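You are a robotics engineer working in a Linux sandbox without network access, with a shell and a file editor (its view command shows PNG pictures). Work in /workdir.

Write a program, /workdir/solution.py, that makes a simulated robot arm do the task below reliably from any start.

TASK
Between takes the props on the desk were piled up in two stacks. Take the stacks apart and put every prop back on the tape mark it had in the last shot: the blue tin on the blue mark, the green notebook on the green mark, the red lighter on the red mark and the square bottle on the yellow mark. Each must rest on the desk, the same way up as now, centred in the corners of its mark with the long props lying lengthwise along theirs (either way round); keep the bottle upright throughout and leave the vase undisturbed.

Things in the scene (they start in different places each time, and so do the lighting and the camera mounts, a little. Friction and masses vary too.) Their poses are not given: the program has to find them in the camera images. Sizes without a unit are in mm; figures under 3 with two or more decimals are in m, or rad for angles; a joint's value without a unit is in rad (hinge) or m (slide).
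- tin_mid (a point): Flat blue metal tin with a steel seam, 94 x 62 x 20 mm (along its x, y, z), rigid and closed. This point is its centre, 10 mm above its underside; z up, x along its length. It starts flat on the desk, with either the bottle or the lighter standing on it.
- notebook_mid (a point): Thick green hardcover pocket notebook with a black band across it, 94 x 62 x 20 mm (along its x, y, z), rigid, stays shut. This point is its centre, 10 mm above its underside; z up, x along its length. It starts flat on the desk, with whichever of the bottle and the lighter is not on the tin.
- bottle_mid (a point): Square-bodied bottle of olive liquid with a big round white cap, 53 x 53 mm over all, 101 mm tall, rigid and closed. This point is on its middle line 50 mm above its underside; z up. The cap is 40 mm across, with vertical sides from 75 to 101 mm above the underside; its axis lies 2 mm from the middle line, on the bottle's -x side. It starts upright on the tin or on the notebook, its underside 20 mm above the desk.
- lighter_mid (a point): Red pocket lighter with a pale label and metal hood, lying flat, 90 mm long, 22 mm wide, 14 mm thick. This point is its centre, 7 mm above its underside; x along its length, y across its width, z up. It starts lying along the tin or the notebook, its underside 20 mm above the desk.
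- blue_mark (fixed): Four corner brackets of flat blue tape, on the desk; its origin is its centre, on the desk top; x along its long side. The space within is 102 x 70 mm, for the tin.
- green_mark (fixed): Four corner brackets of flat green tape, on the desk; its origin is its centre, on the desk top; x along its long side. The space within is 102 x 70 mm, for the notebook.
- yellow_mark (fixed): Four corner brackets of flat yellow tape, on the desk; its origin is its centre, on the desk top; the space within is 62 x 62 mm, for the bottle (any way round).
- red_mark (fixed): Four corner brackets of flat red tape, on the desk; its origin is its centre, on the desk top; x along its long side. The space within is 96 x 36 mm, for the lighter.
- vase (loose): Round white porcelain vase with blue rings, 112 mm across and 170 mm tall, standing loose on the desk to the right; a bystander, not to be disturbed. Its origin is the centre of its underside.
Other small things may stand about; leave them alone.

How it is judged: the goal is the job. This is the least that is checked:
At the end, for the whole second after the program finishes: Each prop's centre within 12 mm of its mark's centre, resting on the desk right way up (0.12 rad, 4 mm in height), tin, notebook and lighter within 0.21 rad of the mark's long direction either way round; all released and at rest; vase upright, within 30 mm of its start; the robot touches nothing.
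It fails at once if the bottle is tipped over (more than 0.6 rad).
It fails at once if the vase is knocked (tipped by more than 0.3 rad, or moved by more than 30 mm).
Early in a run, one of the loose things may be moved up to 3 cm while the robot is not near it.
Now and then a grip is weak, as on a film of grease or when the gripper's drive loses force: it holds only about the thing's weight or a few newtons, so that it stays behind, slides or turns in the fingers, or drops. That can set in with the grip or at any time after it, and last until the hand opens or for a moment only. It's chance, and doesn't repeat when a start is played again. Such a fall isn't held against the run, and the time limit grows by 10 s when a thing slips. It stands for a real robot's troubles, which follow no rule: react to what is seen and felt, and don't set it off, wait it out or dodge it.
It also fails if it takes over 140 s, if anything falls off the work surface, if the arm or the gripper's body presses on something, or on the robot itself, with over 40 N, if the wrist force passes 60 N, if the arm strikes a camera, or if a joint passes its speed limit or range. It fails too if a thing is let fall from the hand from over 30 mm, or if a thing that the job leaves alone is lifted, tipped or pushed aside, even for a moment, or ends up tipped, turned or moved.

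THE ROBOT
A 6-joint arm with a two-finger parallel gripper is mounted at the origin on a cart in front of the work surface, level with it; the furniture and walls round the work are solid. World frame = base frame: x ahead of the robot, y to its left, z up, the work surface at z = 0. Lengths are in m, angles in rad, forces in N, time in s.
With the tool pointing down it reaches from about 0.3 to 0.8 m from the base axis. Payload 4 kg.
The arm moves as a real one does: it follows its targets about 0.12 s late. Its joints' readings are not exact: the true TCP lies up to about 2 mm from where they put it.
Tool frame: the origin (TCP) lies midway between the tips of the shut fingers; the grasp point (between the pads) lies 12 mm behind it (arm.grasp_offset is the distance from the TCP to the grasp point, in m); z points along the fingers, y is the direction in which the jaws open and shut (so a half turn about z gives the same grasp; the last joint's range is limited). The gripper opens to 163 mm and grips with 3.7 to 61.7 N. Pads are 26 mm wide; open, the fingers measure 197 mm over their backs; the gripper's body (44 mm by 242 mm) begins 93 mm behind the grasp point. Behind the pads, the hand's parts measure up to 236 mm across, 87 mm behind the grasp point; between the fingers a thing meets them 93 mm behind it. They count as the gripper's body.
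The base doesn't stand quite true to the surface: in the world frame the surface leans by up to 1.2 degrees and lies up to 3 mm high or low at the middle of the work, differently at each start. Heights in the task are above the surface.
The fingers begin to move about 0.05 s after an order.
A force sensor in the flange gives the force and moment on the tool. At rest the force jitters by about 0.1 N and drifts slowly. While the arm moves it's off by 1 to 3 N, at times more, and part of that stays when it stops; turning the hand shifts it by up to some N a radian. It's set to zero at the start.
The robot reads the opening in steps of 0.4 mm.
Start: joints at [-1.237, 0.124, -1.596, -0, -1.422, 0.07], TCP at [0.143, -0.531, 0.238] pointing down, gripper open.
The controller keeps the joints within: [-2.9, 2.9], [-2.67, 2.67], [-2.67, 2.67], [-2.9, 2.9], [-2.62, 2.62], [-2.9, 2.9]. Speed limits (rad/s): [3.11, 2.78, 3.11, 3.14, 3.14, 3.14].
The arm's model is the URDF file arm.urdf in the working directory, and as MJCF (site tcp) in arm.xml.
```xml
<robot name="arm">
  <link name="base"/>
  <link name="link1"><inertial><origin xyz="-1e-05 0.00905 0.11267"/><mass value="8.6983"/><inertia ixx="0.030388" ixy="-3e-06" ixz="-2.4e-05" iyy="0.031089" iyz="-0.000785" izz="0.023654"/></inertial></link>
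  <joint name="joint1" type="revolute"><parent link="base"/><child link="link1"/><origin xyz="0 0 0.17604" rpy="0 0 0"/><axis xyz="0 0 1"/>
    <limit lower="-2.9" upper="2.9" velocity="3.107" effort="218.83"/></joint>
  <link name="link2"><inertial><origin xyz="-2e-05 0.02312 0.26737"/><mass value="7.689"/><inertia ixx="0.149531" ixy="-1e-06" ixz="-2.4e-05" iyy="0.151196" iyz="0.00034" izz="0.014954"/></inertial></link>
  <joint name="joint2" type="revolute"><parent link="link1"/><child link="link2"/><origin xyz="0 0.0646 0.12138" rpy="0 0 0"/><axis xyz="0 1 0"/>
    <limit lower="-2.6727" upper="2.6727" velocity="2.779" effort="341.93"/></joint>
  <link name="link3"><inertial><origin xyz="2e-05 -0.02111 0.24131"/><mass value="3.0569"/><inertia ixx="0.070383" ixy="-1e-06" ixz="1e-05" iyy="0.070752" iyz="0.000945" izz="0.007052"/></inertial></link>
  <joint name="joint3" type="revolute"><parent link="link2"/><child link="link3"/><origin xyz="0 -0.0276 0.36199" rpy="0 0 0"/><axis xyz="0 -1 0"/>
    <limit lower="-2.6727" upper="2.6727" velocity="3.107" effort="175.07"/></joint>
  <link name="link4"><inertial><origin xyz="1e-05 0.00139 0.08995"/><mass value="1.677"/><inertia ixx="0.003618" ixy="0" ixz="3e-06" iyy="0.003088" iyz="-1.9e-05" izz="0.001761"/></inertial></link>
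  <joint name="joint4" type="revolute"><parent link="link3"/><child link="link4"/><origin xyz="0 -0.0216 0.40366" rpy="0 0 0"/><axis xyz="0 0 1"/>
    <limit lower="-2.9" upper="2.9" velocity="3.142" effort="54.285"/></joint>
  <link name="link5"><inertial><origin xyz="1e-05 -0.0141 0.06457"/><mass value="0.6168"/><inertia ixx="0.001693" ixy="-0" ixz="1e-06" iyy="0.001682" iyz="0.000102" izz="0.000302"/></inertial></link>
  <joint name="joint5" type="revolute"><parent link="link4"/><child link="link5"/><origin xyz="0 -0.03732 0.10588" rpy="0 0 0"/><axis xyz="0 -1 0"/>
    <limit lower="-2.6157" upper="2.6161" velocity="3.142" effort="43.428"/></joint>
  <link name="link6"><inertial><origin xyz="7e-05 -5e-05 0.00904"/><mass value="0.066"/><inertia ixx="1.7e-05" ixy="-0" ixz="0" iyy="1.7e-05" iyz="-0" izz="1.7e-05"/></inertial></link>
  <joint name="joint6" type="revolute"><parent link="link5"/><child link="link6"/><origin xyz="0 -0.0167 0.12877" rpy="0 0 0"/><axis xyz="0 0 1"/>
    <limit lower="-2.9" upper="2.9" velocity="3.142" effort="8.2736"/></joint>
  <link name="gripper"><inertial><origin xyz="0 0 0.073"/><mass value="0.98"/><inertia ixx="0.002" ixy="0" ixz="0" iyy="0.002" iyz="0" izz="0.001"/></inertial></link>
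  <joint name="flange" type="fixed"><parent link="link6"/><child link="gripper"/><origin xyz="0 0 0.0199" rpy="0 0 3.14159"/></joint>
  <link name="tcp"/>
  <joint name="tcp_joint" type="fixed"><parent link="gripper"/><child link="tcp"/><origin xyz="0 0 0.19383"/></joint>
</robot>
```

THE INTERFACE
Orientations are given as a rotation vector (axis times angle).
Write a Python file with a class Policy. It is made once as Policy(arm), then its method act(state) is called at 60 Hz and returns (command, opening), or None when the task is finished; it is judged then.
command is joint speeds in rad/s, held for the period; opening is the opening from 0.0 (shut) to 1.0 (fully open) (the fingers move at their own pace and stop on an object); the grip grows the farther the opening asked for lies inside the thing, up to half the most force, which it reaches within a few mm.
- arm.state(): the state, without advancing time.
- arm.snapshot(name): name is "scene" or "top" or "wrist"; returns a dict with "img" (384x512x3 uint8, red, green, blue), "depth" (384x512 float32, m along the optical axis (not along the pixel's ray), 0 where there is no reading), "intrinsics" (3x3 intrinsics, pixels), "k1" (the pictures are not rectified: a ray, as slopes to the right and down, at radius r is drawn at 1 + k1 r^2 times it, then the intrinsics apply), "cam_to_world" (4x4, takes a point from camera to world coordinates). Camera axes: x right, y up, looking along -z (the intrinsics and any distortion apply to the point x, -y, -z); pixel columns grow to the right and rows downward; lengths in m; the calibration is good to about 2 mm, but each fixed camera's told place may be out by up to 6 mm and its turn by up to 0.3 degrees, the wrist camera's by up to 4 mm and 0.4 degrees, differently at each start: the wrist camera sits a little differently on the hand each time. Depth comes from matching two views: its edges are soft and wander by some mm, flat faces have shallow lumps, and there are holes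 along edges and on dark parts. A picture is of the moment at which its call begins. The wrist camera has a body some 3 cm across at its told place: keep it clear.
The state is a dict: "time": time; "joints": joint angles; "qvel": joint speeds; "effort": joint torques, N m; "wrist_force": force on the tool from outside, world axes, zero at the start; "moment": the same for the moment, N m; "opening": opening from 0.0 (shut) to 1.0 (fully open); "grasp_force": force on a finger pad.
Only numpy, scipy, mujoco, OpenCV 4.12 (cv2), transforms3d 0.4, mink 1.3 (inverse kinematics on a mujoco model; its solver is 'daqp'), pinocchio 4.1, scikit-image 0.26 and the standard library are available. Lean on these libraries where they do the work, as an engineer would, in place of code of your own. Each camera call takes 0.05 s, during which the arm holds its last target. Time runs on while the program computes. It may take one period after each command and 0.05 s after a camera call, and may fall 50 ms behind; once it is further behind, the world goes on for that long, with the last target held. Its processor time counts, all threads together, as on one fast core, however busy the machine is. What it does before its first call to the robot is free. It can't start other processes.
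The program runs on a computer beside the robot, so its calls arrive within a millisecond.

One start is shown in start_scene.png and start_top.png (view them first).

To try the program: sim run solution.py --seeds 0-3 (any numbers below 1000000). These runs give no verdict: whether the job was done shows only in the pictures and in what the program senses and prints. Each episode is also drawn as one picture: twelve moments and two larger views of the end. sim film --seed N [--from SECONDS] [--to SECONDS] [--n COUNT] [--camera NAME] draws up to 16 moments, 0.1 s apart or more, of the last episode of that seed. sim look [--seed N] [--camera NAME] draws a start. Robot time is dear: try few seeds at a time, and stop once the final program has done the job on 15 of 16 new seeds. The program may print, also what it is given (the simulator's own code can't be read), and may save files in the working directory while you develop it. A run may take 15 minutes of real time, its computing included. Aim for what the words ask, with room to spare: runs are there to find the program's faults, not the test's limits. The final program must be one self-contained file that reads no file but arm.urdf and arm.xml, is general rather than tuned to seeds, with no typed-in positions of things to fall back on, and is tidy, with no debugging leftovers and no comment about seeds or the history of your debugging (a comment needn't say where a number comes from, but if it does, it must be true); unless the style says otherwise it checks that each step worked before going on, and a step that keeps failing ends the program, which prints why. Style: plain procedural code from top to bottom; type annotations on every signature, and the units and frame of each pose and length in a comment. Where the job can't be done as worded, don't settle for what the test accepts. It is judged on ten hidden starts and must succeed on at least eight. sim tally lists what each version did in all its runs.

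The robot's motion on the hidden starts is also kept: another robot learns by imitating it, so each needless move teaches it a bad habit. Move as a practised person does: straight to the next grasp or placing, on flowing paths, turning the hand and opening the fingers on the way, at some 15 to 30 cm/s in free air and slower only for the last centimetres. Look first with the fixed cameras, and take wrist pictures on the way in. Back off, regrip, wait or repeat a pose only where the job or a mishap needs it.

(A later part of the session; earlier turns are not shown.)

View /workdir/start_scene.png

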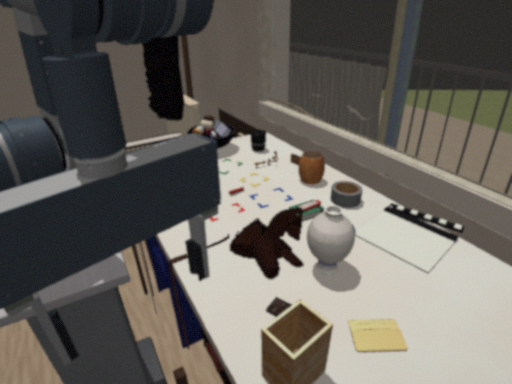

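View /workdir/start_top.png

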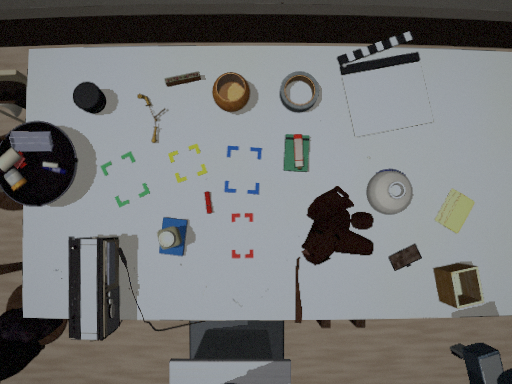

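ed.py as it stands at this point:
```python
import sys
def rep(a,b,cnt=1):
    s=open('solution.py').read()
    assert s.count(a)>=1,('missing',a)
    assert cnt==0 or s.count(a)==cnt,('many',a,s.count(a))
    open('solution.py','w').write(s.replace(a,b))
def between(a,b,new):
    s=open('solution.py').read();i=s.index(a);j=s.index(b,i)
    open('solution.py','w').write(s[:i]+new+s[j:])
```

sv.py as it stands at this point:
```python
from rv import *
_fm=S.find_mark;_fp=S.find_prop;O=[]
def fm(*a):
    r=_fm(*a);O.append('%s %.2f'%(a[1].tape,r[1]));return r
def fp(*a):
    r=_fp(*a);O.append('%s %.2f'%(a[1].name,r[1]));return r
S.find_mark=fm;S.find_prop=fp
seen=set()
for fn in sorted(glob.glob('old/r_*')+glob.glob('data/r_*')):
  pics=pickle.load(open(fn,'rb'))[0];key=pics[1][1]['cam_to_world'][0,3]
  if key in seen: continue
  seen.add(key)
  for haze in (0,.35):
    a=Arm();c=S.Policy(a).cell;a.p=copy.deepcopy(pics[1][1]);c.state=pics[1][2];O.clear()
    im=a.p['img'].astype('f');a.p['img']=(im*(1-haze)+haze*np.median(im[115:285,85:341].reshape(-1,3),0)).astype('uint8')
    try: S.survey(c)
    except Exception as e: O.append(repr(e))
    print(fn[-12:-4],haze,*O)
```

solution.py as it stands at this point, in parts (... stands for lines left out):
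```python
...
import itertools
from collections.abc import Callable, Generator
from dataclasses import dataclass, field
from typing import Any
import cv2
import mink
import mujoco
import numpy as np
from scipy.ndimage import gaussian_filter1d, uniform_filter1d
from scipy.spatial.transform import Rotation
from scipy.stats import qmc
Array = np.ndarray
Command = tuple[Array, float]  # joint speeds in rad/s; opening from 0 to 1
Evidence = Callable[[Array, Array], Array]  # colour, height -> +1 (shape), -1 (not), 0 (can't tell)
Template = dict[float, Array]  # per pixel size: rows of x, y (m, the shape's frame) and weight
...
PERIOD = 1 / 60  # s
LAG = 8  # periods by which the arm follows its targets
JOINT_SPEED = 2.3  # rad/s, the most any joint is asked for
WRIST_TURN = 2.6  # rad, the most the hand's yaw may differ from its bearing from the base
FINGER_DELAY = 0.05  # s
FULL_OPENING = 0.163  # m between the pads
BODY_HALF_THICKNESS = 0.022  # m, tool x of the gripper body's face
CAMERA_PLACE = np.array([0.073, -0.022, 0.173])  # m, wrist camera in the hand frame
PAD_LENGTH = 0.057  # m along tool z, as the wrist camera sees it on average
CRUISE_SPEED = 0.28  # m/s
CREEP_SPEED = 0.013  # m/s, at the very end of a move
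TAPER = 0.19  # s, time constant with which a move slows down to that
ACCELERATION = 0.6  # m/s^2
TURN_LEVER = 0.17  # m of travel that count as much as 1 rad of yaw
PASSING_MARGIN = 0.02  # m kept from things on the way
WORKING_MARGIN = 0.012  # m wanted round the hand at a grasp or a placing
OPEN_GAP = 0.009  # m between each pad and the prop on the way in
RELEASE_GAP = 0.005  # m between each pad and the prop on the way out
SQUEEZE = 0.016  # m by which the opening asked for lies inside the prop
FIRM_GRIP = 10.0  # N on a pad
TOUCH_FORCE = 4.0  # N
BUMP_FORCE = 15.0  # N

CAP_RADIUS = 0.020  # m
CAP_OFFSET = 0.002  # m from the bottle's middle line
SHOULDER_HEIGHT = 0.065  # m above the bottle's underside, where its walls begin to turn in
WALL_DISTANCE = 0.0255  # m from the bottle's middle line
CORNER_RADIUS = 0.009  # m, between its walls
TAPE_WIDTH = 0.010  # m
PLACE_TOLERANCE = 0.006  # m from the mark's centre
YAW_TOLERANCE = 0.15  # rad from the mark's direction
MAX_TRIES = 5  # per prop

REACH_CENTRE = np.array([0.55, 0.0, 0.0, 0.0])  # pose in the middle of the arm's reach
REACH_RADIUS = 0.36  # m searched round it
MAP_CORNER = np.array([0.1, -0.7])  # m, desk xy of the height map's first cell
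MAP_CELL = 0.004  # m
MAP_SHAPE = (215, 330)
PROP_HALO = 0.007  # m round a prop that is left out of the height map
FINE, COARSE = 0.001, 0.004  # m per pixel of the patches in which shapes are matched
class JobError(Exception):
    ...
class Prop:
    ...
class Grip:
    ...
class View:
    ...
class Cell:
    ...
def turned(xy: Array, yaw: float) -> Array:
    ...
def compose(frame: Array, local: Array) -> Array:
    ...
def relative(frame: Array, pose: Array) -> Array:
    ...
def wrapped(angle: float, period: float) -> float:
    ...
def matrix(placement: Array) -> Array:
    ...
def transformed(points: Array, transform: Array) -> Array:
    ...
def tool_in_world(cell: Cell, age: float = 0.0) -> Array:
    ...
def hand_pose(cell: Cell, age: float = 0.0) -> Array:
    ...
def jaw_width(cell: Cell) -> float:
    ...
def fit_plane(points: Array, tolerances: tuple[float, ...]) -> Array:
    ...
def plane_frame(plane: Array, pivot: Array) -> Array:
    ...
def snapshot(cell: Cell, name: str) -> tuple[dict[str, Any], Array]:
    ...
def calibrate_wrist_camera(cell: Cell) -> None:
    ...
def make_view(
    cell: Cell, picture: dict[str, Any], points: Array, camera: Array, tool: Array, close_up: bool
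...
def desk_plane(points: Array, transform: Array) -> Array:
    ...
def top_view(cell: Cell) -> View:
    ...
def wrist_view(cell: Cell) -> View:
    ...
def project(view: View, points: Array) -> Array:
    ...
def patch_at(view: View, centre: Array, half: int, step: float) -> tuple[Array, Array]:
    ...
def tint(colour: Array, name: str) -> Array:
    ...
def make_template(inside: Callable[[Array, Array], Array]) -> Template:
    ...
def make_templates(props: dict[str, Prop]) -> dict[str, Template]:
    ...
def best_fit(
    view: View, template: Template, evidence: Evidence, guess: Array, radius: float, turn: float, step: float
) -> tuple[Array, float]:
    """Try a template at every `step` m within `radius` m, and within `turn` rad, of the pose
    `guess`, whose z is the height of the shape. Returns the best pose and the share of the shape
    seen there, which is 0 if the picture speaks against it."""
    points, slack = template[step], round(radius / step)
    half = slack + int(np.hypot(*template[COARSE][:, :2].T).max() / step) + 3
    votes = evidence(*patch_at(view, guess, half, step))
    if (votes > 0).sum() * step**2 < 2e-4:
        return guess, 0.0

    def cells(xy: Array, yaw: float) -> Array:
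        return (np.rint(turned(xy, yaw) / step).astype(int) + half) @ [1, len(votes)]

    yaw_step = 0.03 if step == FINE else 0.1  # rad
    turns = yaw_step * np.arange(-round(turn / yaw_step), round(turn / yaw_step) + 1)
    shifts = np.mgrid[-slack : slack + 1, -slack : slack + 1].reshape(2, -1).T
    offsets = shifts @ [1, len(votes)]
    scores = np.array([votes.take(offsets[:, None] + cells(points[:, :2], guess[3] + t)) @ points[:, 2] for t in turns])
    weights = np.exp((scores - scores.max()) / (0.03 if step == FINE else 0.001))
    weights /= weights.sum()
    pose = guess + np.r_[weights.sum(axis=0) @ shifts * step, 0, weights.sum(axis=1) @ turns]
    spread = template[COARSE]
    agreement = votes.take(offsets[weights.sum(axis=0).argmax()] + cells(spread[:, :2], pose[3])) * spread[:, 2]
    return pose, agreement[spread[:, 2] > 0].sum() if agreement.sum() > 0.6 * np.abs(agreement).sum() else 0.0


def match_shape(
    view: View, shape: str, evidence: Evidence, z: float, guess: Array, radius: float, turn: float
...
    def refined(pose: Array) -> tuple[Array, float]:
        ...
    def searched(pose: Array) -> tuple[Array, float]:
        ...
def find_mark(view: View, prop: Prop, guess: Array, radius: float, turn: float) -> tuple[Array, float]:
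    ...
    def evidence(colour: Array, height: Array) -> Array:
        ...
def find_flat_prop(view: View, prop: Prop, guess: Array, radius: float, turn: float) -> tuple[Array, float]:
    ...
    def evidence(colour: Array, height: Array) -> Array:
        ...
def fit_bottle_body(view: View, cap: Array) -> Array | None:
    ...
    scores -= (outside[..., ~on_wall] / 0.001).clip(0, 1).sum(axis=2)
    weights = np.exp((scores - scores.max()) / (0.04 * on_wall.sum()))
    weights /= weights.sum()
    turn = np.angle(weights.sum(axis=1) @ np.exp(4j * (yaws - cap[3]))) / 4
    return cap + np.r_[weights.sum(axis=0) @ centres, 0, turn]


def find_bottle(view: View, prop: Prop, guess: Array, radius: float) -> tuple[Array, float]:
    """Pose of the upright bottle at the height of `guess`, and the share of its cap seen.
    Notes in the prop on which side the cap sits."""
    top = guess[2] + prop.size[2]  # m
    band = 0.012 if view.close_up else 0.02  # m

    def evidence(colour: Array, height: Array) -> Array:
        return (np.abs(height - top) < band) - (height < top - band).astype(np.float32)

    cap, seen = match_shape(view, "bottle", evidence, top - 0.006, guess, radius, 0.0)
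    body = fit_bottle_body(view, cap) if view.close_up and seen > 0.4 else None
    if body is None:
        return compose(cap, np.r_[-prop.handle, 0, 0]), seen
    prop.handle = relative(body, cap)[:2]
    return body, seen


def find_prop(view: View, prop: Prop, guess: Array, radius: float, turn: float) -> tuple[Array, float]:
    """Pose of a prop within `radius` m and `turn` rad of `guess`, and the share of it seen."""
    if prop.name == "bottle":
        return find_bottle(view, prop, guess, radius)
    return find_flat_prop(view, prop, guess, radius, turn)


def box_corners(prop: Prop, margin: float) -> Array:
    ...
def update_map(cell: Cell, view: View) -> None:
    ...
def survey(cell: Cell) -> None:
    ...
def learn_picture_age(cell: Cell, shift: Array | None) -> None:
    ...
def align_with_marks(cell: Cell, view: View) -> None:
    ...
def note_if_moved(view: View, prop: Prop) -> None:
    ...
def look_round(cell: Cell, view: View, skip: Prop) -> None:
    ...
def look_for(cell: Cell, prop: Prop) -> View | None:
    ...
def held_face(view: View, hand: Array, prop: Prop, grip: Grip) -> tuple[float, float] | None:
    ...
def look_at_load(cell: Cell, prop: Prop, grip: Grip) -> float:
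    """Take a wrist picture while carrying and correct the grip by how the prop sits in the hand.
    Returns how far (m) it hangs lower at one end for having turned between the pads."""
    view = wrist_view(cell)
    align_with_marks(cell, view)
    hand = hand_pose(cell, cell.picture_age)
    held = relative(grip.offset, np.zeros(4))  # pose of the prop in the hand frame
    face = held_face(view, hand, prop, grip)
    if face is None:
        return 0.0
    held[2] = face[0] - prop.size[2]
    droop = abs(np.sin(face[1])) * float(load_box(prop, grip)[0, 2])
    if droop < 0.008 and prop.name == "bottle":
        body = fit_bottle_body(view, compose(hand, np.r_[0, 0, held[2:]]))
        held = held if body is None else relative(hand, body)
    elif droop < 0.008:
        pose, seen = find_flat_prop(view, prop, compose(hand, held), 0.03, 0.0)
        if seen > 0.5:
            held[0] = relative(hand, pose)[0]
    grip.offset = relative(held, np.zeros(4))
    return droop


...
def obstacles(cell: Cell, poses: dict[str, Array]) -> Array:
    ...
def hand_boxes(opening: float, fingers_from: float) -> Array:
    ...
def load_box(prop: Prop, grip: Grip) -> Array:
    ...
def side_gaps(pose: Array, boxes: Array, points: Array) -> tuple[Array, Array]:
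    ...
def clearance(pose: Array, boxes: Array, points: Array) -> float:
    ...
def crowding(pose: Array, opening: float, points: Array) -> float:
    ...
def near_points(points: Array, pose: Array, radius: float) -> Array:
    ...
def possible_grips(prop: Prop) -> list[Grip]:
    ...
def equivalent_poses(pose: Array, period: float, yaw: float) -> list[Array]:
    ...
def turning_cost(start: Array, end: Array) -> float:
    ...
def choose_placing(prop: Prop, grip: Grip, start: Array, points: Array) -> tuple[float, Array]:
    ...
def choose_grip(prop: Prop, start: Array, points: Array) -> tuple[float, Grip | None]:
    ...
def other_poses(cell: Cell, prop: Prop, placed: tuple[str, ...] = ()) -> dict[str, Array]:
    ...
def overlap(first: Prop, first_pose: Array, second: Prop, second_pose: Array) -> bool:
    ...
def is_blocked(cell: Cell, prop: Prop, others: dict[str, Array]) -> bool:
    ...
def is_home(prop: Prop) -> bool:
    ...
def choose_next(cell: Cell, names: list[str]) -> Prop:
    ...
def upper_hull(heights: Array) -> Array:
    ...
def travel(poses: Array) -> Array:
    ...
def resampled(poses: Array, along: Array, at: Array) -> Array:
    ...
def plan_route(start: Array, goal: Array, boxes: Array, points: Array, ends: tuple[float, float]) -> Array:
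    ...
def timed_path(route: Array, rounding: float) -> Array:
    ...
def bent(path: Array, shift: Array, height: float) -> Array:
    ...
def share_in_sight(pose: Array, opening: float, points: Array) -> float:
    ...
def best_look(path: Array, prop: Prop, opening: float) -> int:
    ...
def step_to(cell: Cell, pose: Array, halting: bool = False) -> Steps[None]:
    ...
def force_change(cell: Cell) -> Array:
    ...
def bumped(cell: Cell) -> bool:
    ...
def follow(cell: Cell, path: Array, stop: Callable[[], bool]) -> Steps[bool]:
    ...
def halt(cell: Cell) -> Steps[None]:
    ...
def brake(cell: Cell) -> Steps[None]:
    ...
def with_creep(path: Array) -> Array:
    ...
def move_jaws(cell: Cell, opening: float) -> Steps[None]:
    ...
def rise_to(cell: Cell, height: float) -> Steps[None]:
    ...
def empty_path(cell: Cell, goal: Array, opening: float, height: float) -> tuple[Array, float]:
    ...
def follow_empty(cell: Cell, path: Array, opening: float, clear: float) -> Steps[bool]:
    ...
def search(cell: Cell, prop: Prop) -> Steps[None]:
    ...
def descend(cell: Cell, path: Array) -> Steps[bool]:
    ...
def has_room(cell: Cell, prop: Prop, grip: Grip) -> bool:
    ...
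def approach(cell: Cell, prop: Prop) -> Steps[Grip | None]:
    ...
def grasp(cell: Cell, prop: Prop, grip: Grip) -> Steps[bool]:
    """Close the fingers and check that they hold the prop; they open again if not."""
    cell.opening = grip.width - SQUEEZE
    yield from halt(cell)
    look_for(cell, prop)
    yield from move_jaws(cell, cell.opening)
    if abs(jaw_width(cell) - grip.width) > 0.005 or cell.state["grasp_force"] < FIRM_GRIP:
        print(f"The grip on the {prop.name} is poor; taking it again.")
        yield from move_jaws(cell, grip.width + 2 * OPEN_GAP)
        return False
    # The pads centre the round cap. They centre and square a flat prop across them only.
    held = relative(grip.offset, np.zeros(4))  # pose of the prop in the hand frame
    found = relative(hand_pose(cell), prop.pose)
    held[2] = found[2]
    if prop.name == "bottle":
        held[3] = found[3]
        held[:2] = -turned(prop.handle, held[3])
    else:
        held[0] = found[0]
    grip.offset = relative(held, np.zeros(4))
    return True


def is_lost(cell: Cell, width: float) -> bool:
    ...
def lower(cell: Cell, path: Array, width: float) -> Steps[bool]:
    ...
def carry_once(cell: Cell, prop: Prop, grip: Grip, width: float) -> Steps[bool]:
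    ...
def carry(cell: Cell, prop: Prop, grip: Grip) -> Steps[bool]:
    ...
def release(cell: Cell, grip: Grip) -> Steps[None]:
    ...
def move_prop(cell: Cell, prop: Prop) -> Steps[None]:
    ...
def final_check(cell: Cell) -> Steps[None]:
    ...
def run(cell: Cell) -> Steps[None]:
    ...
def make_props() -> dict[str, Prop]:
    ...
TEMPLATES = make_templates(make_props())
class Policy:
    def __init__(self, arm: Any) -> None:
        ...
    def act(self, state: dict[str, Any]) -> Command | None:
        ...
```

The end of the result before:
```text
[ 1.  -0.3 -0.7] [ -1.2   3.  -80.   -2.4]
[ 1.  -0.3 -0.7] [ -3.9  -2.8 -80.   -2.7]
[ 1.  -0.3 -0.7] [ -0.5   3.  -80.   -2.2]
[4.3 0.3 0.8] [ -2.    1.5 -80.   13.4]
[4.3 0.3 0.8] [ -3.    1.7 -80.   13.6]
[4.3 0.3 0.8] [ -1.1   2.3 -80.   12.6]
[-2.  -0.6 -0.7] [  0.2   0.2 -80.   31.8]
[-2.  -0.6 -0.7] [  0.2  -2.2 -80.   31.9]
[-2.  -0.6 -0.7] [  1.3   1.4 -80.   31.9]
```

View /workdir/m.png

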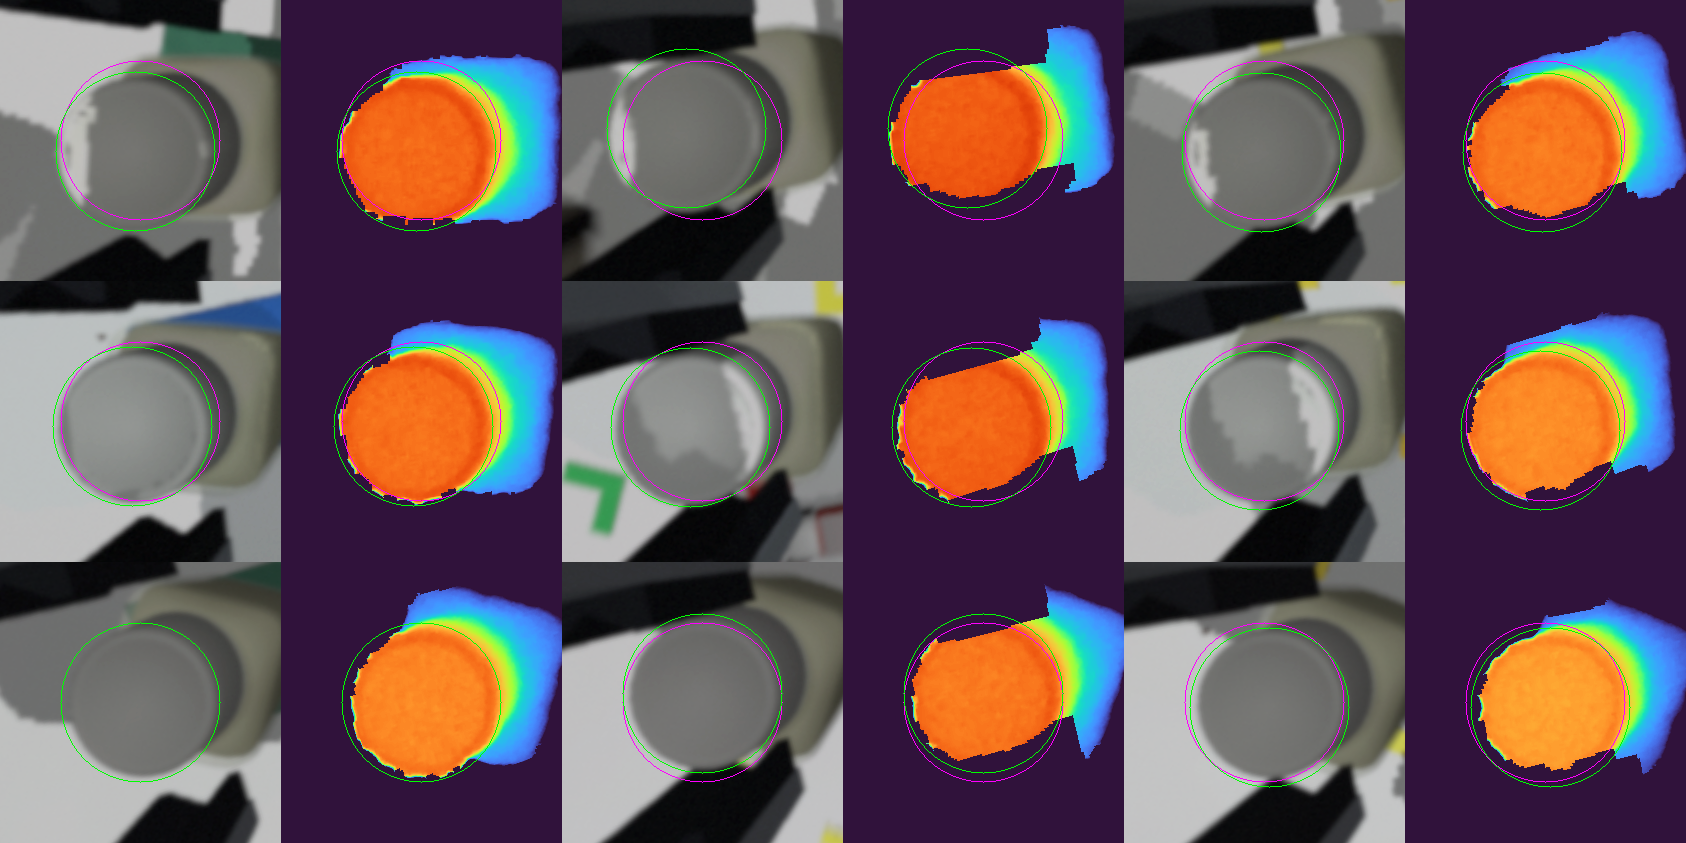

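```bash
cd /workdir; cat > e.py <<'E'
from ed import *
rep('WALL_DISTANCE = 0.0255','WALL_DISTANCE = 0.0262')
between('def find_bottle','def find_prop','''def find_cap(view: View, prop: Prop, guess: Array, radius: float) -> tuple[Array, float]:
    """Pose of the foot of the cap's axis, for an upright bottle at the height of `guess` and
    within `radius` m of it, and the share of the cap seen."""
    top = guess[2] + prop.size[2]  # m
    band = 0.012 if view.close_up else 0.018  # m

    def evidence(colour: Array, height: Array) -> Array:
        return (np.abs(height - top) < band) - (height < top - band).astype(np.float32)

    return match_shape(view, "bottle", evidence, top - 0.006, guess, radius, 0.0)


def find_bottle(view: View, prop: Prop, guess: Array, radius: float) -> tuple[Array, float]:
    """Pose of the upright bottle within `radius` m of `guess`, and the share of its cap seen.
    Notes in the prop on which side the cap sits."""
    cap, seen = find_cap(view, prop, guess, radius)
    body = fit_bottle_body(view, cap) if view.close_up and seen > 0.4 else None
    if body is None:
        return compose(cap, np.r_[-prop.handle, 0, 0]), seen
    prop.handle = relative(body, cap)[:2]
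    return body, seen


''')
rep('''        body = fit_bottle_body(view, compose(hand, np.r_[0, 0, held[2:]]))
        held = held if body is None else relative(hand, body)
''','''        cap, seen = find_cap(view, prop, compose(hand, held), 0.015)
        body = fit_bottle_body(view, compose(hand, relative(hand, cap) * [1, 0, 1, 1]))
        if seen > 0.5 and body is not None:
            held = relative(hand, body)
''')
between('    # The pads centre the round cap','    grip.offset = relative(held, np.zeros(4))\n    return True','''    # The pads centre the part between them and square a flat prop; along them it stays put.
    held = relative(hand_pose(cell), prop.pose)  # pose of the prop in the hand frame
    if prop.name == "bottle":
        held[1] = -turned(prop.handle, held[3])[1]
    else:
        held[[1, 3]] = relative(grip.offset, np.zeros(4))[[1, 3]]
''')
rep('''    return pose, agreement[spread[:, 2] > 0].sum() if agreement.sum() > 0.6 * np.abs(agreement).sum() else 0.0
''','''    if agreement.sum() <= (0.6 if view.close_up else 0.4) * np.abs(agreement).sum():
        return pose, 0.0
    return pose, agreement[spread[:, 2] > 0].sum()
''')
E
python e.py; python sv.py | awk '{print}' | grep -E "Error|0\.[0-2][0-9] (notebook|tin|red|yellow|green)|notebook 0\.[012]"; cat solution.py
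```

```text
9618.218 0.35 blue 0.60 green 0.55 red 0.53 yellow 0.68 tin 0.64 notebook 0.27 bottle 0.00 bottle 0.98 lighter 0.86
9013.957 0.35 blue 0.70 green 0.66 red 0.56 yellow 0.75 tin 0.61 notebook 0.13 bottle 0.00 bottle 0.96 lighter 0.89
9448.622 0.35 blue 0.73 green 0.57 red 0.61 yellow 0.66 tin 0.63 notebook 0.29 bottle 0.00 bottle 0.95 lighter 0.80
"""Take two stacks of props apart and put each prop on its tape mark.

The top camera gives the layout and a height map of everything else on the desk. Wrist
pictures, taken on the way to each grasp and each placing, sharpen it.

Lengths are in m, angles in rad, forces in N and times in s. Frames:
  world  the robot's base frame.
  desk   nearly the world frame, but with the desk top at z = 0 and z along its normal.
  tool   origin at the TCP, z along the fingers, y along the jaws' travel.
  hand   the tool frame turned half round its x axis, so that z points up.
  prop   origin in the middle of a prop's underside, x along its length, z up.
A pose is [x, y, z, yaw], in the desk frame unless its comment says otherwise.
"""

import itertools
from collections.abc import Callable, Generator
from dataclasses import dataclass, field
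from typing import Any

import cv2
import mink
import mujoco
import numpy as np
from scipy.ndimage import gaussian_filter1d, uniform_filter1d
from scipy.spatial.transform import Rotation
from scipy.stats import qmc

Array = np.ndarray
Command = tuple[Array, float]  # joint speeds in rad/s; opening from 0 to 1
Evidence = Callable[[Array, Array], Array]  # colour, height -> +1 (shape), -1 (not), 0 (can't tell)
Template = dict[float, Array]  # per pixel size: rows of x, y (m, the shape's frame) and weight
type Steps[Result] = Generator[Command, None, Result]

PERIOD = 1 / 60  # s
LAG = 8  # periods by which the arm follows its targets
JOINT_SPEED = 2.3  # rad/s, the most any joint is asked for
WRIST_TURN = 2.6  # rad, the most the hand's yaw may differ from its bearing from the base
FINGER_DELAY = 0.05  # s
FULL_OPENING = 0.163  # m between the pads
BODY_HALF_THICKNESS = 0.022  # m, tool x of the gripper body's face
CAMERA_PLACE = np.array([0.073, -0.022, 0.173])  # m, wrist camera in the hand frame
PAD_LENGTH = 0.057  # m along tool z, as the wrist camera sees it on average

CRUISE_SPEED = 0.28  # m/s
CREEP_SPEED = 0.013  # m/s, at the very end of a move
TAPER = 0.19  # s, time constant with which a move slows down to that
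ACCELERATION = 0.6  # m/s^2
TURN_LEVER = 0.17  # m of travel that count as much as 1 rad of yaw
PASSING_MARGIN = 0.02  # m kept from things on the way
WORKING_MARGIN = 0.012  # m wanted round the hand at a grasp or a placing
OPEN_GAP = 0.009  # m between each pad and the prop on the way in
RELEASE_GAP = 0.005  # m between each pad and the prop on the way out
SQUEEZE = 0.016  # m by which the opening asked for lies inside the prop
FIRM_GRIP = 10.0  # N on a pad
TOUCH_FORCE = 4.0  # N
BUMP_FORCE = 15.0  # N

CAP_RADIUS = 0.020  # m
CAP_OFFSET = 0.002  # m from the bottle's middle line
SHOULDER_HEIGHT = 0.065  # m above the bottle's underside, where its walls begin to turn in
WALL_DISTANCE = 0.0262  # m from the bottle's middle line
CORNER_RADIUS = 0.009  # m, between its walls
TAPE_WIDTH = 0.010  # m
PLACE_TOLERANCE = 0.006  # m from the mark's centre
YAW_TOLERANCE = 0.15  # rad from the mark's direction
MAX_TRIES = 5  # per prop

REACH_CENTRE = np.array([0.55, 0.0, 0.0, 0.0])  # pose in the middle of the arm's reach
REACH_RADIUS = 0.36  # m searched round it
MAP_CORNER = np.array([0.1, -0.7])  # m, desk xy of the height map's first cell
MAP_CELL = 0.004  # m
MAP_SHAPE = (215, 330)
PROP_HALO = 0.007  # m round a prop that is left out of the height map
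FINE, COARSE = 0.001, 0.004  # m per pixel of the patches in which shapes are matched


class JobError(Exception):
    """A step failed for good; the message says why."""


@dataclass
class Prop:
    name: str
    size: tuple[float, float, float]  # m along prop x, y, z
    tape: str  # colour of its mark
    space: tuple[float, float]  # m within the mark's brackets, along mark x, y
    bracket: float  # m, outer length of a bracket's arms
    symmetry: float  # rad, the least turn after which it fits the mark again
    pose: Array = field(default_factory=lambda: np.zeros(4))  # pose of the prop frame
    mark: Array = field(default_factory=lambda: np.zeros(4))  # pose of the mark's centre
    mark_weight: float = 20.0  # how well the mark has been seen so far, in 1/m^2
    handle: Array = field(default_factory=lambda: np.zeros(2))  # m, prop xy of the part gripped
    tries: int = 0


@dataclass
class Grip:
    offset: Array  # pose of the hand in the prop frame
    width: float  # m across the part between the pads
    cost: float  # m of extra travel that it is worth to avoid this grip


@dataclass
class View:
    close_up: bool  # from the wrist camera, whose depth is far sharper than the top camera's
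    camera: Array  # 4x4, camera to desk
    intrinsics: Array  # 3x3, pixels
    k1: float
    image: Array  # red, green, blue
    white: Array  # the desk's red, green, blue
    points: Array  # m, desk xyz of each pixel
    height: Array  # m above the desk for each pixel; NaN for holes and the robot


@dataclass
class Cell:
    """The robot and what it believes about the desk."""

    arm: Any
    joints: mink.Configuration  # the joint targets
    task: mink.FrameTask
    limits: list[mink.Limit]
    props: dict[str, Prop]
    state: dict[str, Any] = field(default_factory=dict)
    pose: Array = field(default_factory=lambda: np.zeros(4))  # the hand's target pose
    velocity: Array = field(default_factory=lambda: np.zeros(4))  # of that pose, per s
    opening: float = FULL_OPENING  # m asked for
    targets: list[Array] = field(default_factory=list)  # rad, joint targets, one per period
    trim: Array = field(default_factory=lambda: np.zeros(6))  # rad added to them against friction
    forces: list[Array] = field(default_factory=list)  # N, world axes, one per period
    # Desk frame in the world as [translation in m, rotation vector]: as the hand finds it,
    # as the top camera sees it, and the two filter stages that ease the hand over to it.
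    desk: Array = field(default_factory=lambda: np.zeros(6))
    top_desk: Array = field(default_factory=lambda: np.zeros(6))
    eased_desk: Array = field(default_factory=lambda: np.zeros((2, 6)))
    mount_error: Array = field(default_factory=lambda: np.zeros(3))  # m, wrist camera, tool frame
    picture_age: float = 0.0  # s by which a wrist picture is older than its told pose
    age_weight: float = 0.01  # (m/s)^2, how well that is known
    # The hand's velocity (m/s, desk xy) at the last wrist picture, if that showed any marks.
    picture_velocity: Array | None = None
    rays: dict[str, Array] = field(default_factory=dict)  # per camera and pixel, at unit depth
    heights: Array = field(default_factory=lambda: np.zeros(MAP_SHAPE, np.float32))  # m, no props


# ---------------------------------------------------------------- geometry


def turned(xy: Array, yaw: float) -> Array:
    """Points xy turned about the origin by yaw."""
    c, s = np.cos(yaw), np.sin(yaw)
    return xy @ np.array([[c, s], [-s, c]])


def compose(frame: Array, local: Array) -> Array:
    """The pose that is `local` when seen from the pose `frame`."""
    return frame + np.r_[turned(local[:2], frame[3]), local[2:]]


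def relative(frame: Array, pose: Array) -> Array:
    """`pose` as seen from the pose `frame`."""
    step = pose - frame
    return np.r_[turned(step[:2], -frame[3]), step[2:]]


def wrapped(angle: float, period: float) -> float:
    """The angle nearest zero that differs from `angle` by whole periods."""
    return (angle + period / 2) % period - period / 2


def matrix(placement: Array) -> Array:
    """4x4 transform for [translation in m, rotation vector]."""
    transform = np.eye(4)
    transform[:3, :3] = Rotation.from_rotvec(placement[3:]).as_matrix()
    transform[:3, 3] = placement[:3]
    return transform


def transformed(points: Array, transform: Array) -> Array:
    """An image of xyz points (m) taken through a 4x4 transform."""
    return cv2.transform(points, transform[:3])


def tool_in_world(cell: Cell, age: float = 0.0) -> Array:
    """4x4, tool to world, from the joint readings; as it was `age` s ago."""
    reading = mink.Configuration(cell.joints.model, cell.state["joints"] - age * cell.state["qvel"])
    return reading.get_transform_frame_to_world("tcp", "site").as_matrix()


def hand_pose(cell: Cell, age: float = 0.0) -> Array:
    """The hand's pose from the joint readings; as it was `age` s ago."""
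    tool = np.linalg.inv(matrix(cell.desk)) @ tool_in_world(cell, age)
    yaw = np.arctan2(tool[1, 0], tool[0, 0])
    return np.r_[tool[:3, 3], cell.pose[3] + wrapped(yaw - cell.pose[3], 2 * np.pi)]


def jaw_width(cell: Cell) -> float:
    """The opening that is read, in m."""
    return cell.state["opening"] * FULL_OPENING


def fit_plane(points: Array, tolerances: tuple[float, ...]) -> Array:
    """[a, b, c] of z = a x + b y + c through most of the points (m), trimmed in stages."""
    rows = np.c_[points[:, :2], np.ones(len(points))]
    plane = np.array([0.0, 0.0, np.median(points[:, 2])])
    for tolerance in tolerances:
        close = np.abs(rows @ plane - points[:, 2]) < tolerance
        plane = np.linalg.lstsq(rows[close], points[close, 2], rcond=None)[0]
    return plane


def plane_frame(plane: Array, pivot: Array) -> Array:
    """[translation in m, rotation vector] of a frame whose z = 0 is the gently leaning plane
    and in which the point `pivot` (m) keeps its x and y."""
    lean = np.array([plane[1], -plane[0], 0.0])
    above = pivot[2] - plane @ [pivot[0], pivot[1], 1.0]
    return np.r_[pivot - Rotation.from_rotvec(lean).apply([pivot[0], pivot[1], above]), lean]


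# ---------------------------------------------------------------- pictures


def snapshot(cell: Cell, name: str) -> tuple[dict[str, Any], Array]:
    """A picture and its pixels' points (m, camera frame; NaN where there is no depth)."""
    picture = cell.arm.snapshot(name)
    cell.targets += cell.targets[-1:] * 3  # the arm holds its target for three periods
    if name not in cell.rays:
        rows, columns = np.indices(picture["depth"].shape)
        k = picture["intrinsics"]
        drawn = np.dstack([(columns - k[0, 2]) / k[0, 0], (rows - k[1, 2]) / k[1, 1]])
        x, y = drawn[..., 0].astype(np.float32), drawn[..., 1].astype(np.float32)
        scale = np.ones_like(x)
        for _ in range(5):
            scale = 1 + np.float32(picture["k1"]) * (x * x + y * y) / scale**2
        cell.rays[name] = np.dstack([x / scale, -y / scale, -np.ones_like(x)])
    depth = cv2.medianBlur(picture["depth"], 5 if name == "top" else 3)
    depth[depth <= 0] = np.nan
    return picture, cell.rays[name] * depth[..., None]


def calibrate_wrist_camera(cell: Cell) -> None:
    """Find how far the wrist camera is off its told place from where it sees the hand."""
    picture, points = snapshot(cell, "wrist")
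    points = transformed(points, np.linalg.inv(tool_in_world(cell)) @ picture["cam_to_world"])
    x, y, z = points[points[..., 2] < 0].T  # m, tool frame
    half = jaw_width(cell) / 2
    body = (z < -0.110) & (z > -0.135) & (np.abs(y) < 0.04)
    shanks = (np.abs(z + 0.071) < 0.007) & (np.abs(x) < 0.007) & (np.abs(y) > half)
    if min(body.sum(), (shanks & (y < 0)).sum(), (shanks & (y > 0)).sum()) < 20:
        raise JobError("the wrist camera does not see the fingers")
    dx = np.median(x[body]) - BODY_HALF_THICKNESS
    dy = (np.median(y[shanks & (y < 0)]) + np.median(y[shanks & (y > 0)])) / 2
    pad_ends = np.abs(np.abs(y - dy) - half - 0.0045) < 0.0025
    pad_ends &= (np.abs(np.abs(x - dx) - 0.008) < 0.003) & (np.abs(z + PAD_LENGTH) < 0.007)
    dz = np.median(z[pad_ends]) + PAD_LENGTH if pad_ends.any() else 0.0
    cell.mount_error = np.array([dx, dy, dz])


def make_view(
    cell: Cell, picture: dict[str, Any], points: Array, camera: Array, tool: Array, close_up: bool
) -> View:
    """Bring a picture into the desk frame; `camera` and `tool` are 4x4, to the desk frame."""
    x, y, z = cv2.split(transformed(points, np.linalg.inv(tool) @ camera))  # m, tool frame
    points = transformed(points, camera)
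    height = points[..., 2].copy()
    fingers = (z < 0.002) & (np.abs(np.abs(y) - jaw_width(cell) / 2 - 0.009) < 0.012)
    body = (z < -0.09) & (np.abs(y) < 0.13)
    robot = (height > 0.22) | ((fingers | body) & (np.abs(x) < 0.03))
    height[cv2.dilate(robot.astype(np.uint8), np.ones((7, 7), np.uint8)) > 0] = np.nan
    white = np.median(picture["img"][::4, ::4][np.abs(height[::4, ::4]) < 0.003], axis=0)
    lens = picture["intrinsics"], picture["k1"]
    return View(close_up, camera, *lens, picture["img"], white, points, height)


def desk_plane(points: Array, transform: Array) -> Array:
    """Fit the desk top to a picture's points (m) once they are taken through `transform`."""
    sample = transformed(points[::6, ::6], transform).reshape(-1, 3)
    sample = sample[(np.abs(sample[:, 2]) < 0.025) & (sample[:, 0] > 0.3)]
    if len(sample) < 200:
        raise JobError("a camera does not see the desk")
    return fit_plane(sample, (0.02, 0.008, 0.005, 0.004))


def top_view(cell: Cell) -> View:
    """Take a top picture. The first one sets up the desk frame."""
    picture, points = snapshot(cell, "top")
    if not cell.top_desk.any():
        cell.top_desk = plane_frame(desk_plane(points, picture["cam_to_world"]), REACH_CENTRE[:3])
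        cell.desk = cell.top_desk.copy()
    camera = np.linalg.inv(matrix(cell.top_desk)) @ picture["cam_to_world"]
    tool = np.linalg.inv(matrix(cell.desk)) @ tool_in_world(cell)
    return make_view(cell, picture, points, camera, tool, close_up=False)


def wrist_view(cell: Cell) -> View:
    """Take a wrist picture and correct the desk's height under the hand by it."""
    picture, points = snapshot(cell, "wrist")
    tool = np.linalg.inv(matrix(cell.desk)) @ tool_in_world(cell, cell.picture_age)
    camera = tool @ np.linalg.inv(tool_in_world(cell)) @ picture["cam_to_world"]
    camera[:3, 3] -= tool[:3, :3] @ cell.mount_error
    plane = desk_plane(points, camera)
    cell.desk[2] += plane @ [tool[0, 3], tool[1, 3], 1.0]
    levelled = np.linalg.inv(matrix(plane_frame(plane, tool[:3, 3])))
    return make_view(cell, picture, points, levelled @ camera, levelled @ tool, close_up=True)


def project(view: View, points: Array) -> Array:
    """Pixel column and row for an image of points (m, desk frame)."""
    x, y, z = cv2.split(transformed(points.astype(np.float32), np.linalg.inv(view.camera)))
    depth = np.maximum(-z, 0.01)
    x, y = x / depth, -y / depth
    scale = 1 + np.float32(view.k1) * np.minimum(x * x + y * y, 2.0)
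    k = view.intrinsics.astype(np.float32)
    return cv2.merge([k[0, 0] * x * scale + k[0, 2], k[1, 1] * y * scale + k[1, 2]])


def patch_at(view: View, centre: Array, half: int, step: float) -> tuple[Array, Array]:
< truncated lines 320-987 >
....004) - 0.5 * cell.trim
    else:
        trim_speeds = -4 * cell.trim
    cell.trim = cell.trim + trim_speeds * PERIOD
    cell.targets.append(cell.joints.q)
    yield speeds + trim_speeds, float(np.clip(cell.opening / FULL_OPENING, 0, 1))
    cell.forces.append(cell.state["wrist_force"])


def force_change(cell: Cell) -> Array:
    """How the wrist force (N, world axes) differs from that of the past half second."""
    return cell.forces[-1] - np.median(cell.forces[-36:], axis=0)


def bumped(cell: Cell) -> bool:
    return np.linalg.norm(force_change(cell)) > BUMP_FORCE


def follow(cell: Cell, path: Array, stop: Callable[[], bool]) -> Steps[bool]:
    """Follow the path's poses, one per period. Returns False as soon as `stop` says so."""
    for pose in path:
        yield from step_to(cell, pose)
        if stop():
            return False
    return True


def halt(cell: Cell) -> Steps[None]:
    """Bring the target back to where the hand is, so that the arm stops pressing on."""
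    for pose in np.linspace(cell.pose, hand_pose(cell), 4)[1:]:
        yield from step_to(cell, pose, halting=True)


def brake(cell: Cell) -> Steps[None]:
    """Come to rest: gently in free air, at once if the hand has met something."""
    if bumped(cell):
        yield from halt(cell)
        cell.forces = cell.forces[-1:]
        return
    velocity = cell.velocity.copy()
    for share in np.linspace(1, 0, 9)[1:]:
        yield from step_to(cell, cell.pose + share * velocity * PERIOD)


def with_creep(path: Array) -> Array:
    """The path, run on straight down for a second at creeping speed."""
    return np.vstack([path, path[-1] - np.outer(np.arange(1, 61), [0, 0, CREEP_SPEED * PERIOD, 0])])


def move_jaws(cell: Cell, opening: float) -> Steps[None]:
    """Ask for an opening (m) and hold still until the fingers are there or have stopped."""
    cell.opening = opening
    widths = []
    for _ in range(60):
        yield from step_to(cell, cell.pose, halting=True)
        widths.append(jaw_width(cell))
        stopped = np.ptp(widths[-3:]) < 0.0005 and (len(widths) > 12 or cell.state["grasp_force"] > FIRM_GRIP)
        if abs(widths[-1] - opening) < 0.002 or (stopped and len(widths) > 2 and opening < widths[-1]):
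            break
    cell.forces = cell.forces[-1:]


def rise_to(cell: Cell, height: float) -> Steps[None]:
    """Lift the hand straight up to this TCP height (m)."""
    if height > cell.pose[2] + 0.002:
        route = np.array([cell.pose, np.r_[cell.pose[:2], height, cell.pose[3]]])
        yield from follow(cell, timed_path(route, 0.0), lambda: False)


def empty_path(cell: Cell, goal: Array, opening: float, height: float) -> tuple[Array, float]:
    """Path for the empty hand, which comes down on `goal` from at least `height` m, and the TCP
    height (m) above which the fingers are clear of what they start beside."""
    points = obstacles(cell, {name: prop.pose for name, prop in cell.props.items()})
    boxes = hand_boxes(max(opening, cell.opening), 0.0)
    gaps, levels = side_gaps(cell.pose, boxes[:2], points)
    clear = levels[gaps < PASSING_MARGIN].max(initial=0.0)
    route = plan_route(cell.pose, goal, boxes, points, (max(cell.pose[2], clear + 0.04), height))
    return timed_path(route, 0.075), clear


def follow_empty(cell: Cell, path: Array, opening: float, clear: float) -> Steps[bool]:
    """Follow a path, going over to `opening` (m) once the TCP is above `clear` m."""
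    for pose in path:
        if pose[2] > clear + 0.02:
            cell.opening = opening
        yield from step_to(cell, pose)
        if bumped(cell):
            return False
    return True


# ---------------------------------------------------------------- the job


def search(cell: Cell, prop: Prop) -> Steps[None]:
    """Find a prop that is not where it should be, from above the place where it last was."""
    prop.pose[2] = min(prop.pose[2], cell.props["tin"].size[2])
    for height, radius in ((prop.size[2] + 0.07, 0.1), (0.24, 0.2)):  # m: of the TCP, searched
        goal = np.r_[prop.pose[:2], max(height, cell.pose[2]), cell.pose[3]]
        opening = max(cell.opening, prop.size[1] + 2 * OPEN_GAP)
        path, clear = empty_path(cell, goal, opening, goal[2])
        yield from follow_empty(cell, path, opening, clear)
        view = wrist_view(cell)
        align_with_marks(cell, view)
        guesses = [np.r_[prop.pose[:2], z, prop.pose[3]] for z in (0.0, cell.props["tin"].size[2])]
        pose, seen = max((find_prop(view, prop, g, radius, np.pi / 2) for g in guesses), key=lambda f: f[1])
        if seen > 0.45:
            prop.pose = pose
            look_round(cell, view, prop)
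            return
    raise JobError(f"the {prop.name} is not to be found the right way up")


def descend(cell: Cell, path: Array) -> Steps[bool]:
    """Follow a path until the hand is down at its end. False if the hand meets something."""
    end = path[-1, 2]  # m
    yield from follow(cell, with_creep(path), lambda: bumped(cell) or hand_pose(cell)[2] < end + 0.0015)
    return not bumped(cell)


def has_room(cell: Cell, prop: Prop, grip: Grip) -> bool:
    """Whether the grip still suits the prop's pose and the height map, or none suits them better."""
    points = obstacles(cell, other_poses(cell, prop))
    pose = compose(prop.pose, grip.offset)
    cost = grip.cost + crowding(pose, grip.width + 2 * OPEN_GAP, points)
    cost += choose_placing(prop, grip, pose, points)[0]
    return cost < 1.0 or cost < choose_grip(prop, pose, points)[0] + 0.5


def approach(cell: Cell, prop: Prop) -> Steps[Grip | None]:
    """Bring the open fingers round the prop, looking on the way in. None if that fell through."""
    grip = choose_grip(prop, cell.pose, obstacles(cell, other_poses(cell, prop)))[1]
    if grip is None:
        print(f"There seems to be no room for the hand at the {prop.name} or its mark; looking closer.")
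        yield from search(cell, prop)
        return None
    goal, opening = compose(prop.pose, grip.offset), grip.width + 2 * OPEN_GAP
    if (np.abs(relative(goal, cell.pose)) < [0.015, 0.006, 0.012, 0.15]).all():
        # The fingers are round the prop already.
        cell.opening = opening
        yield from follow(cell, np.linspace(cell.pose, goal, 20), lambda: False)
        yield from follow(cell, np.tile(goal, (LAG, 1)), lambda: False)
        return grip
    top = prop.pose[2] + prop.size[2]  # m
    path, clear = empty_path(cell, goal, opening, top + 0.06)
    look = best_look(path, prop, opening)
    if (yield from follow_empty(cell, path[:look], opening, clear)):
        view = look_for(cell, prop)
        if view is None:
            print(f"The {prop.name} is not where it was; looking for it.")
            yield from brake(cell)
            yield from search(cell, prop)
            return None
        look_round(cell, view, prop)
        if prop.name == "bottle":
            grip.offset = np.r_[prop.handle, grip.offset[2], goal[3] - prop.pose[3]]
        if is_home(prop) or not has_room(cell, prop, grip):
            print(f"The {prop.name} does not lie as it seemed; planning again.")
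            yield from brake(cell)
            return None
        cell.opening = opening
        if (yield from descend(cell, bent(path[look:], compose(prop.pose, grip.offset) - goal, top + 0.012))):
            return grip
    print(f"The hand met something on the way to the {prop.name}.")
    yield from brake(cell)
    yield from rise_to(cell, top + 0.06)
    yield from search(cell, prop)
    return None


def grasp(cell: Cell, prop: Prop, grip: Grip) -> Steps[bool]:
    """Close the fingers and check that they hold the prop; they open again if not."""
    cell.opening = grip.width - SQUEEZE
    yield from halt(cell)
    look_for(cell, prop)
    yield from move_jaws(cell, cell.opening)
    if abs(jaw_width(cell) - grip.width) > 0.005 or cell.state["grasp_force"] < FIRM_GRIP:
        print(f"The grip on the {prop.name} is poor; taking it again.")
        yield from move_jaws(cell, grip.width + 2 * OPEN_GAP)
        return False
    # The pads centre the part between them and square a flat prop; along them it stays put.
    held = relative(hand_pose(cell), prop.pose)  # pose of the prop in the hand frame
    if prop.name == "bottle":
        held[1] = -turned(prop.handle, held[3])[1]
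    else:
        held[[1, 3]] = relative(grip.offset, np.zeros(4))[[1, 3]]
    grip.offset = relative(held, np.zeros(4))
    return True


def is_lost(cell: Cell, width: float) -> bool:
    """Whether the fingers, which held something `width` m wide, have closed on nothing."""
    return jaw_width(cell) < width - 0.001 and cell.state["grasp_force"] < 1


def lower(cell: Cell, path: Array, width: float) -> Steps[bool]:
    """Follow the end of a carry, which should bring the prop, `width` m wide, onto the desk.
    Returns whether it is down, or will be by the time the fingers can open."""
    end, height = path[-1, 2], hand_pose(cell)[2]  # m
    summit, weakened = path[:, 2].argmax(), False
    for index, pose in enumerate(with_creep(path)):
        landing = index > summit and pose[2] < end + 0.02
        # After a dip in the grip's force the prop may hang lower than it was seen to.
        weakened = weakened or cell.state["grasp_force"] < FIRM_GRIP
        if landing and weakened:
            pose[2] = max(pose[2], cell.pose[2] - 2 * CREEP_SPEED * PERIOD)
        yield from step_to(cell, pose)
        before, height = height, hand_pose(cell)[2]
        if is_lost(cell, width):
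            return False
        arriving = height + FINGER_DELAY / PERIOD * min(height - before, 0) < end + 0.0005
        touched = force_change(cell)[2] > TOUCH_FORCE
        if landing and (arriving and height < end + 0.005 or touched and height < end + 0.025):
            return True
        if bumped(cell):
            return False
    return True


def carry_once(cell: Cell, prop: Prop, grip: Grip, width: float) -> Steps[bool]:
    """Carry the prop, `width` m wide, to its mark, looking on the way in, and lower it.
    Returns whether it is down."""
    points = obstacles(cell, other_poses(cell, prop))
    goal = choose_placing(prop, grip, cell.pose, points)[1]
    turn = goal[3] - grip.offset[3] - prop.mark[3]  # rad, of the prop on its mark
    boxes = np.vstack([hand_boxes(grip.width, 0.0), load_box(prop, grip)])
    route = plan_route(cell.pose, goal, boxes, points, (cell.pose[2] + 0.038, goal[2] + 0.04))
    path = timed_path(route, 0.06)
    near = np.linalg.norm(path[:, :2] - goal[:2], axis=1) < 0.035
    look = int((near & (path[:, 2] > goal[2] + 0.03)).argmax())
    if not (yield from follow(cell, path[:look], lambda: is_lost(cell, width) or bumped(cell))):
        return False
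    droop = look_at_load(cell, prop, grip)
    shift = compose(prop.mark + [0, 0, droop, turn], grip.offset) - goal
    return (yield from lower(cell, bent(path[look:], shift, goal[2] + 0.015), width))


def carry(cell: Cell, prop: Prop, grip: Grip) -> Steps[bool]:
    """Bring the held prop down on its mark. Returns False if it slips out of the fingers."""
    width = jaw_width(cell)
    for _ in range(3):
        down = yield from carry_once(cell, prop, grip, width)
        prop.pose = compose(hand_pose(cell), relative(grip.offset, np.zeros(4)))
        if down:
            prop.pose[2] = 0.0
            return True
        yield from brake(cell)
        if is_lost(cell, width):
            print(f"The {prop.name} slipped out of the fingers.")
            return False
        print(f"The hand met something while carrying the {prop.name}; going higher.")
    raise JobError(f"the way to the {prop.tape} mark is blocked")


def release(cell: Cell, grip: Grip) -> Steps[None]:
    """Stop on the spot while the fingers open."""
    cell.opening = grip.width + 2 * RELEASE_GAP
    yield from halt(cell)
    yield from move_jaws(cell, cell.opening)


def move_prop(cell: Cell, prop: Prop) -> Steps[None]:
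    """One try at moving a prop to its mark. Afterwards its pose is the one last seen."""
    grip = yield from approach(cell, prop)
    if grip is None:
        return
    gripped = yield from grasp(cell, prop, grip)
    if gripped:
        if not (yield from carry(cell, prop, grip)):
            yield from search(cell, prop)
            return
        yield from release(cell, grip)
    view = look_for(cell, prop)
    if view is None:
        yield from search(cell, prop)
    else:
        look_round(cell, view, prop)
    if gripped and not is_home(prop):
        print(f"The {prop.name} is not square on its mark; placing it again.")


def final_check(cell: Cell) -> Steps[None]:
    """Lift the hand clear and see from the top camera whether a prop has left its mark."""
    yield from rise_to(cell, cell.pose[2] + 0.07)
    view = top_view(cell)
    for prop in cell.props.values():
        note_if_moved(view, prop)


def run(cell: Cell) -> Steps[None]:
    """The whole job."""
    cell.joints.update(cell.state["joints"])
    cell.pose = hand_pose(cell)
    cell.targets = [cell.joints.q] * 2 * LAG
    cell.forces.append(cell.state["wrist_force"])
    try:
        calibrate_wrist_camera(cell)
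        survey(cell)
        while astray := [name for name, prop in cell.props.items() if not is_home(prop)]:
            prop = choose_next(cell, astray)
            if prop.tries == MAX_TRIES:
                raise JobError(f"the {prop.name} is not on its mark after {MAX_TRIES} tries")
            prop.tries += 1
            yield from move_prop(cell, prop)
            if all(is_home(each) for each in cell.props.values()):
                yield from final_check(cell)
        print("All four props are on their marks.")
    except JobError as error:
        print(f"Stopping: {error}.")
        yield from brake(cell)


def make_props() -> dict[str, Prop]:
    props = [
        Prop("tin", (0.094, 0.062, 0.020), "blue", (0.102, 0.070), 0.031, np.pi),
        Prop("notebook", (0.094, 0.062, 0.020), "green", (0.102, 0.070), 0.031, np.pi),
        Prop("lighter", (0.090, 0.022, 0.014), "red", (0.096, 0.036), 0.022, np.pi),
        Prop("bottle", (0.053, 0.053, 0.101), "yellow", (0.062, 0.062), 0.026, np.pi / 2),
    ]
    return {prop.name: prop for prop in props}


TEMPLATES = make_templates(make_props())


class Policy:
    def __init__(self, arm: Any) -> None:
        cv2.setNumThreads(1)
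        model = mujoco.MjModel.from_xml_path("arm.xml")
        speeds = {model.joint(index).name: JOINT_SPEED for index in range(model.njnt)}
        limits = [mink.ConfigurationLimit(model), mink.VelocityLimit(model, speeds)]
        task = mink.FrameTask("tcp", "site", position_cost=1.0, orientation_cost=1.0)
        self.cell = Cell(arm, mink.Configuration(model), task, limits, make_props())
        self.steps = run(self.cell)

    def act(self, state: dict[str, Any]) -> Command | None:
        self.cell.state = state
        return next(self.steps, None)
```

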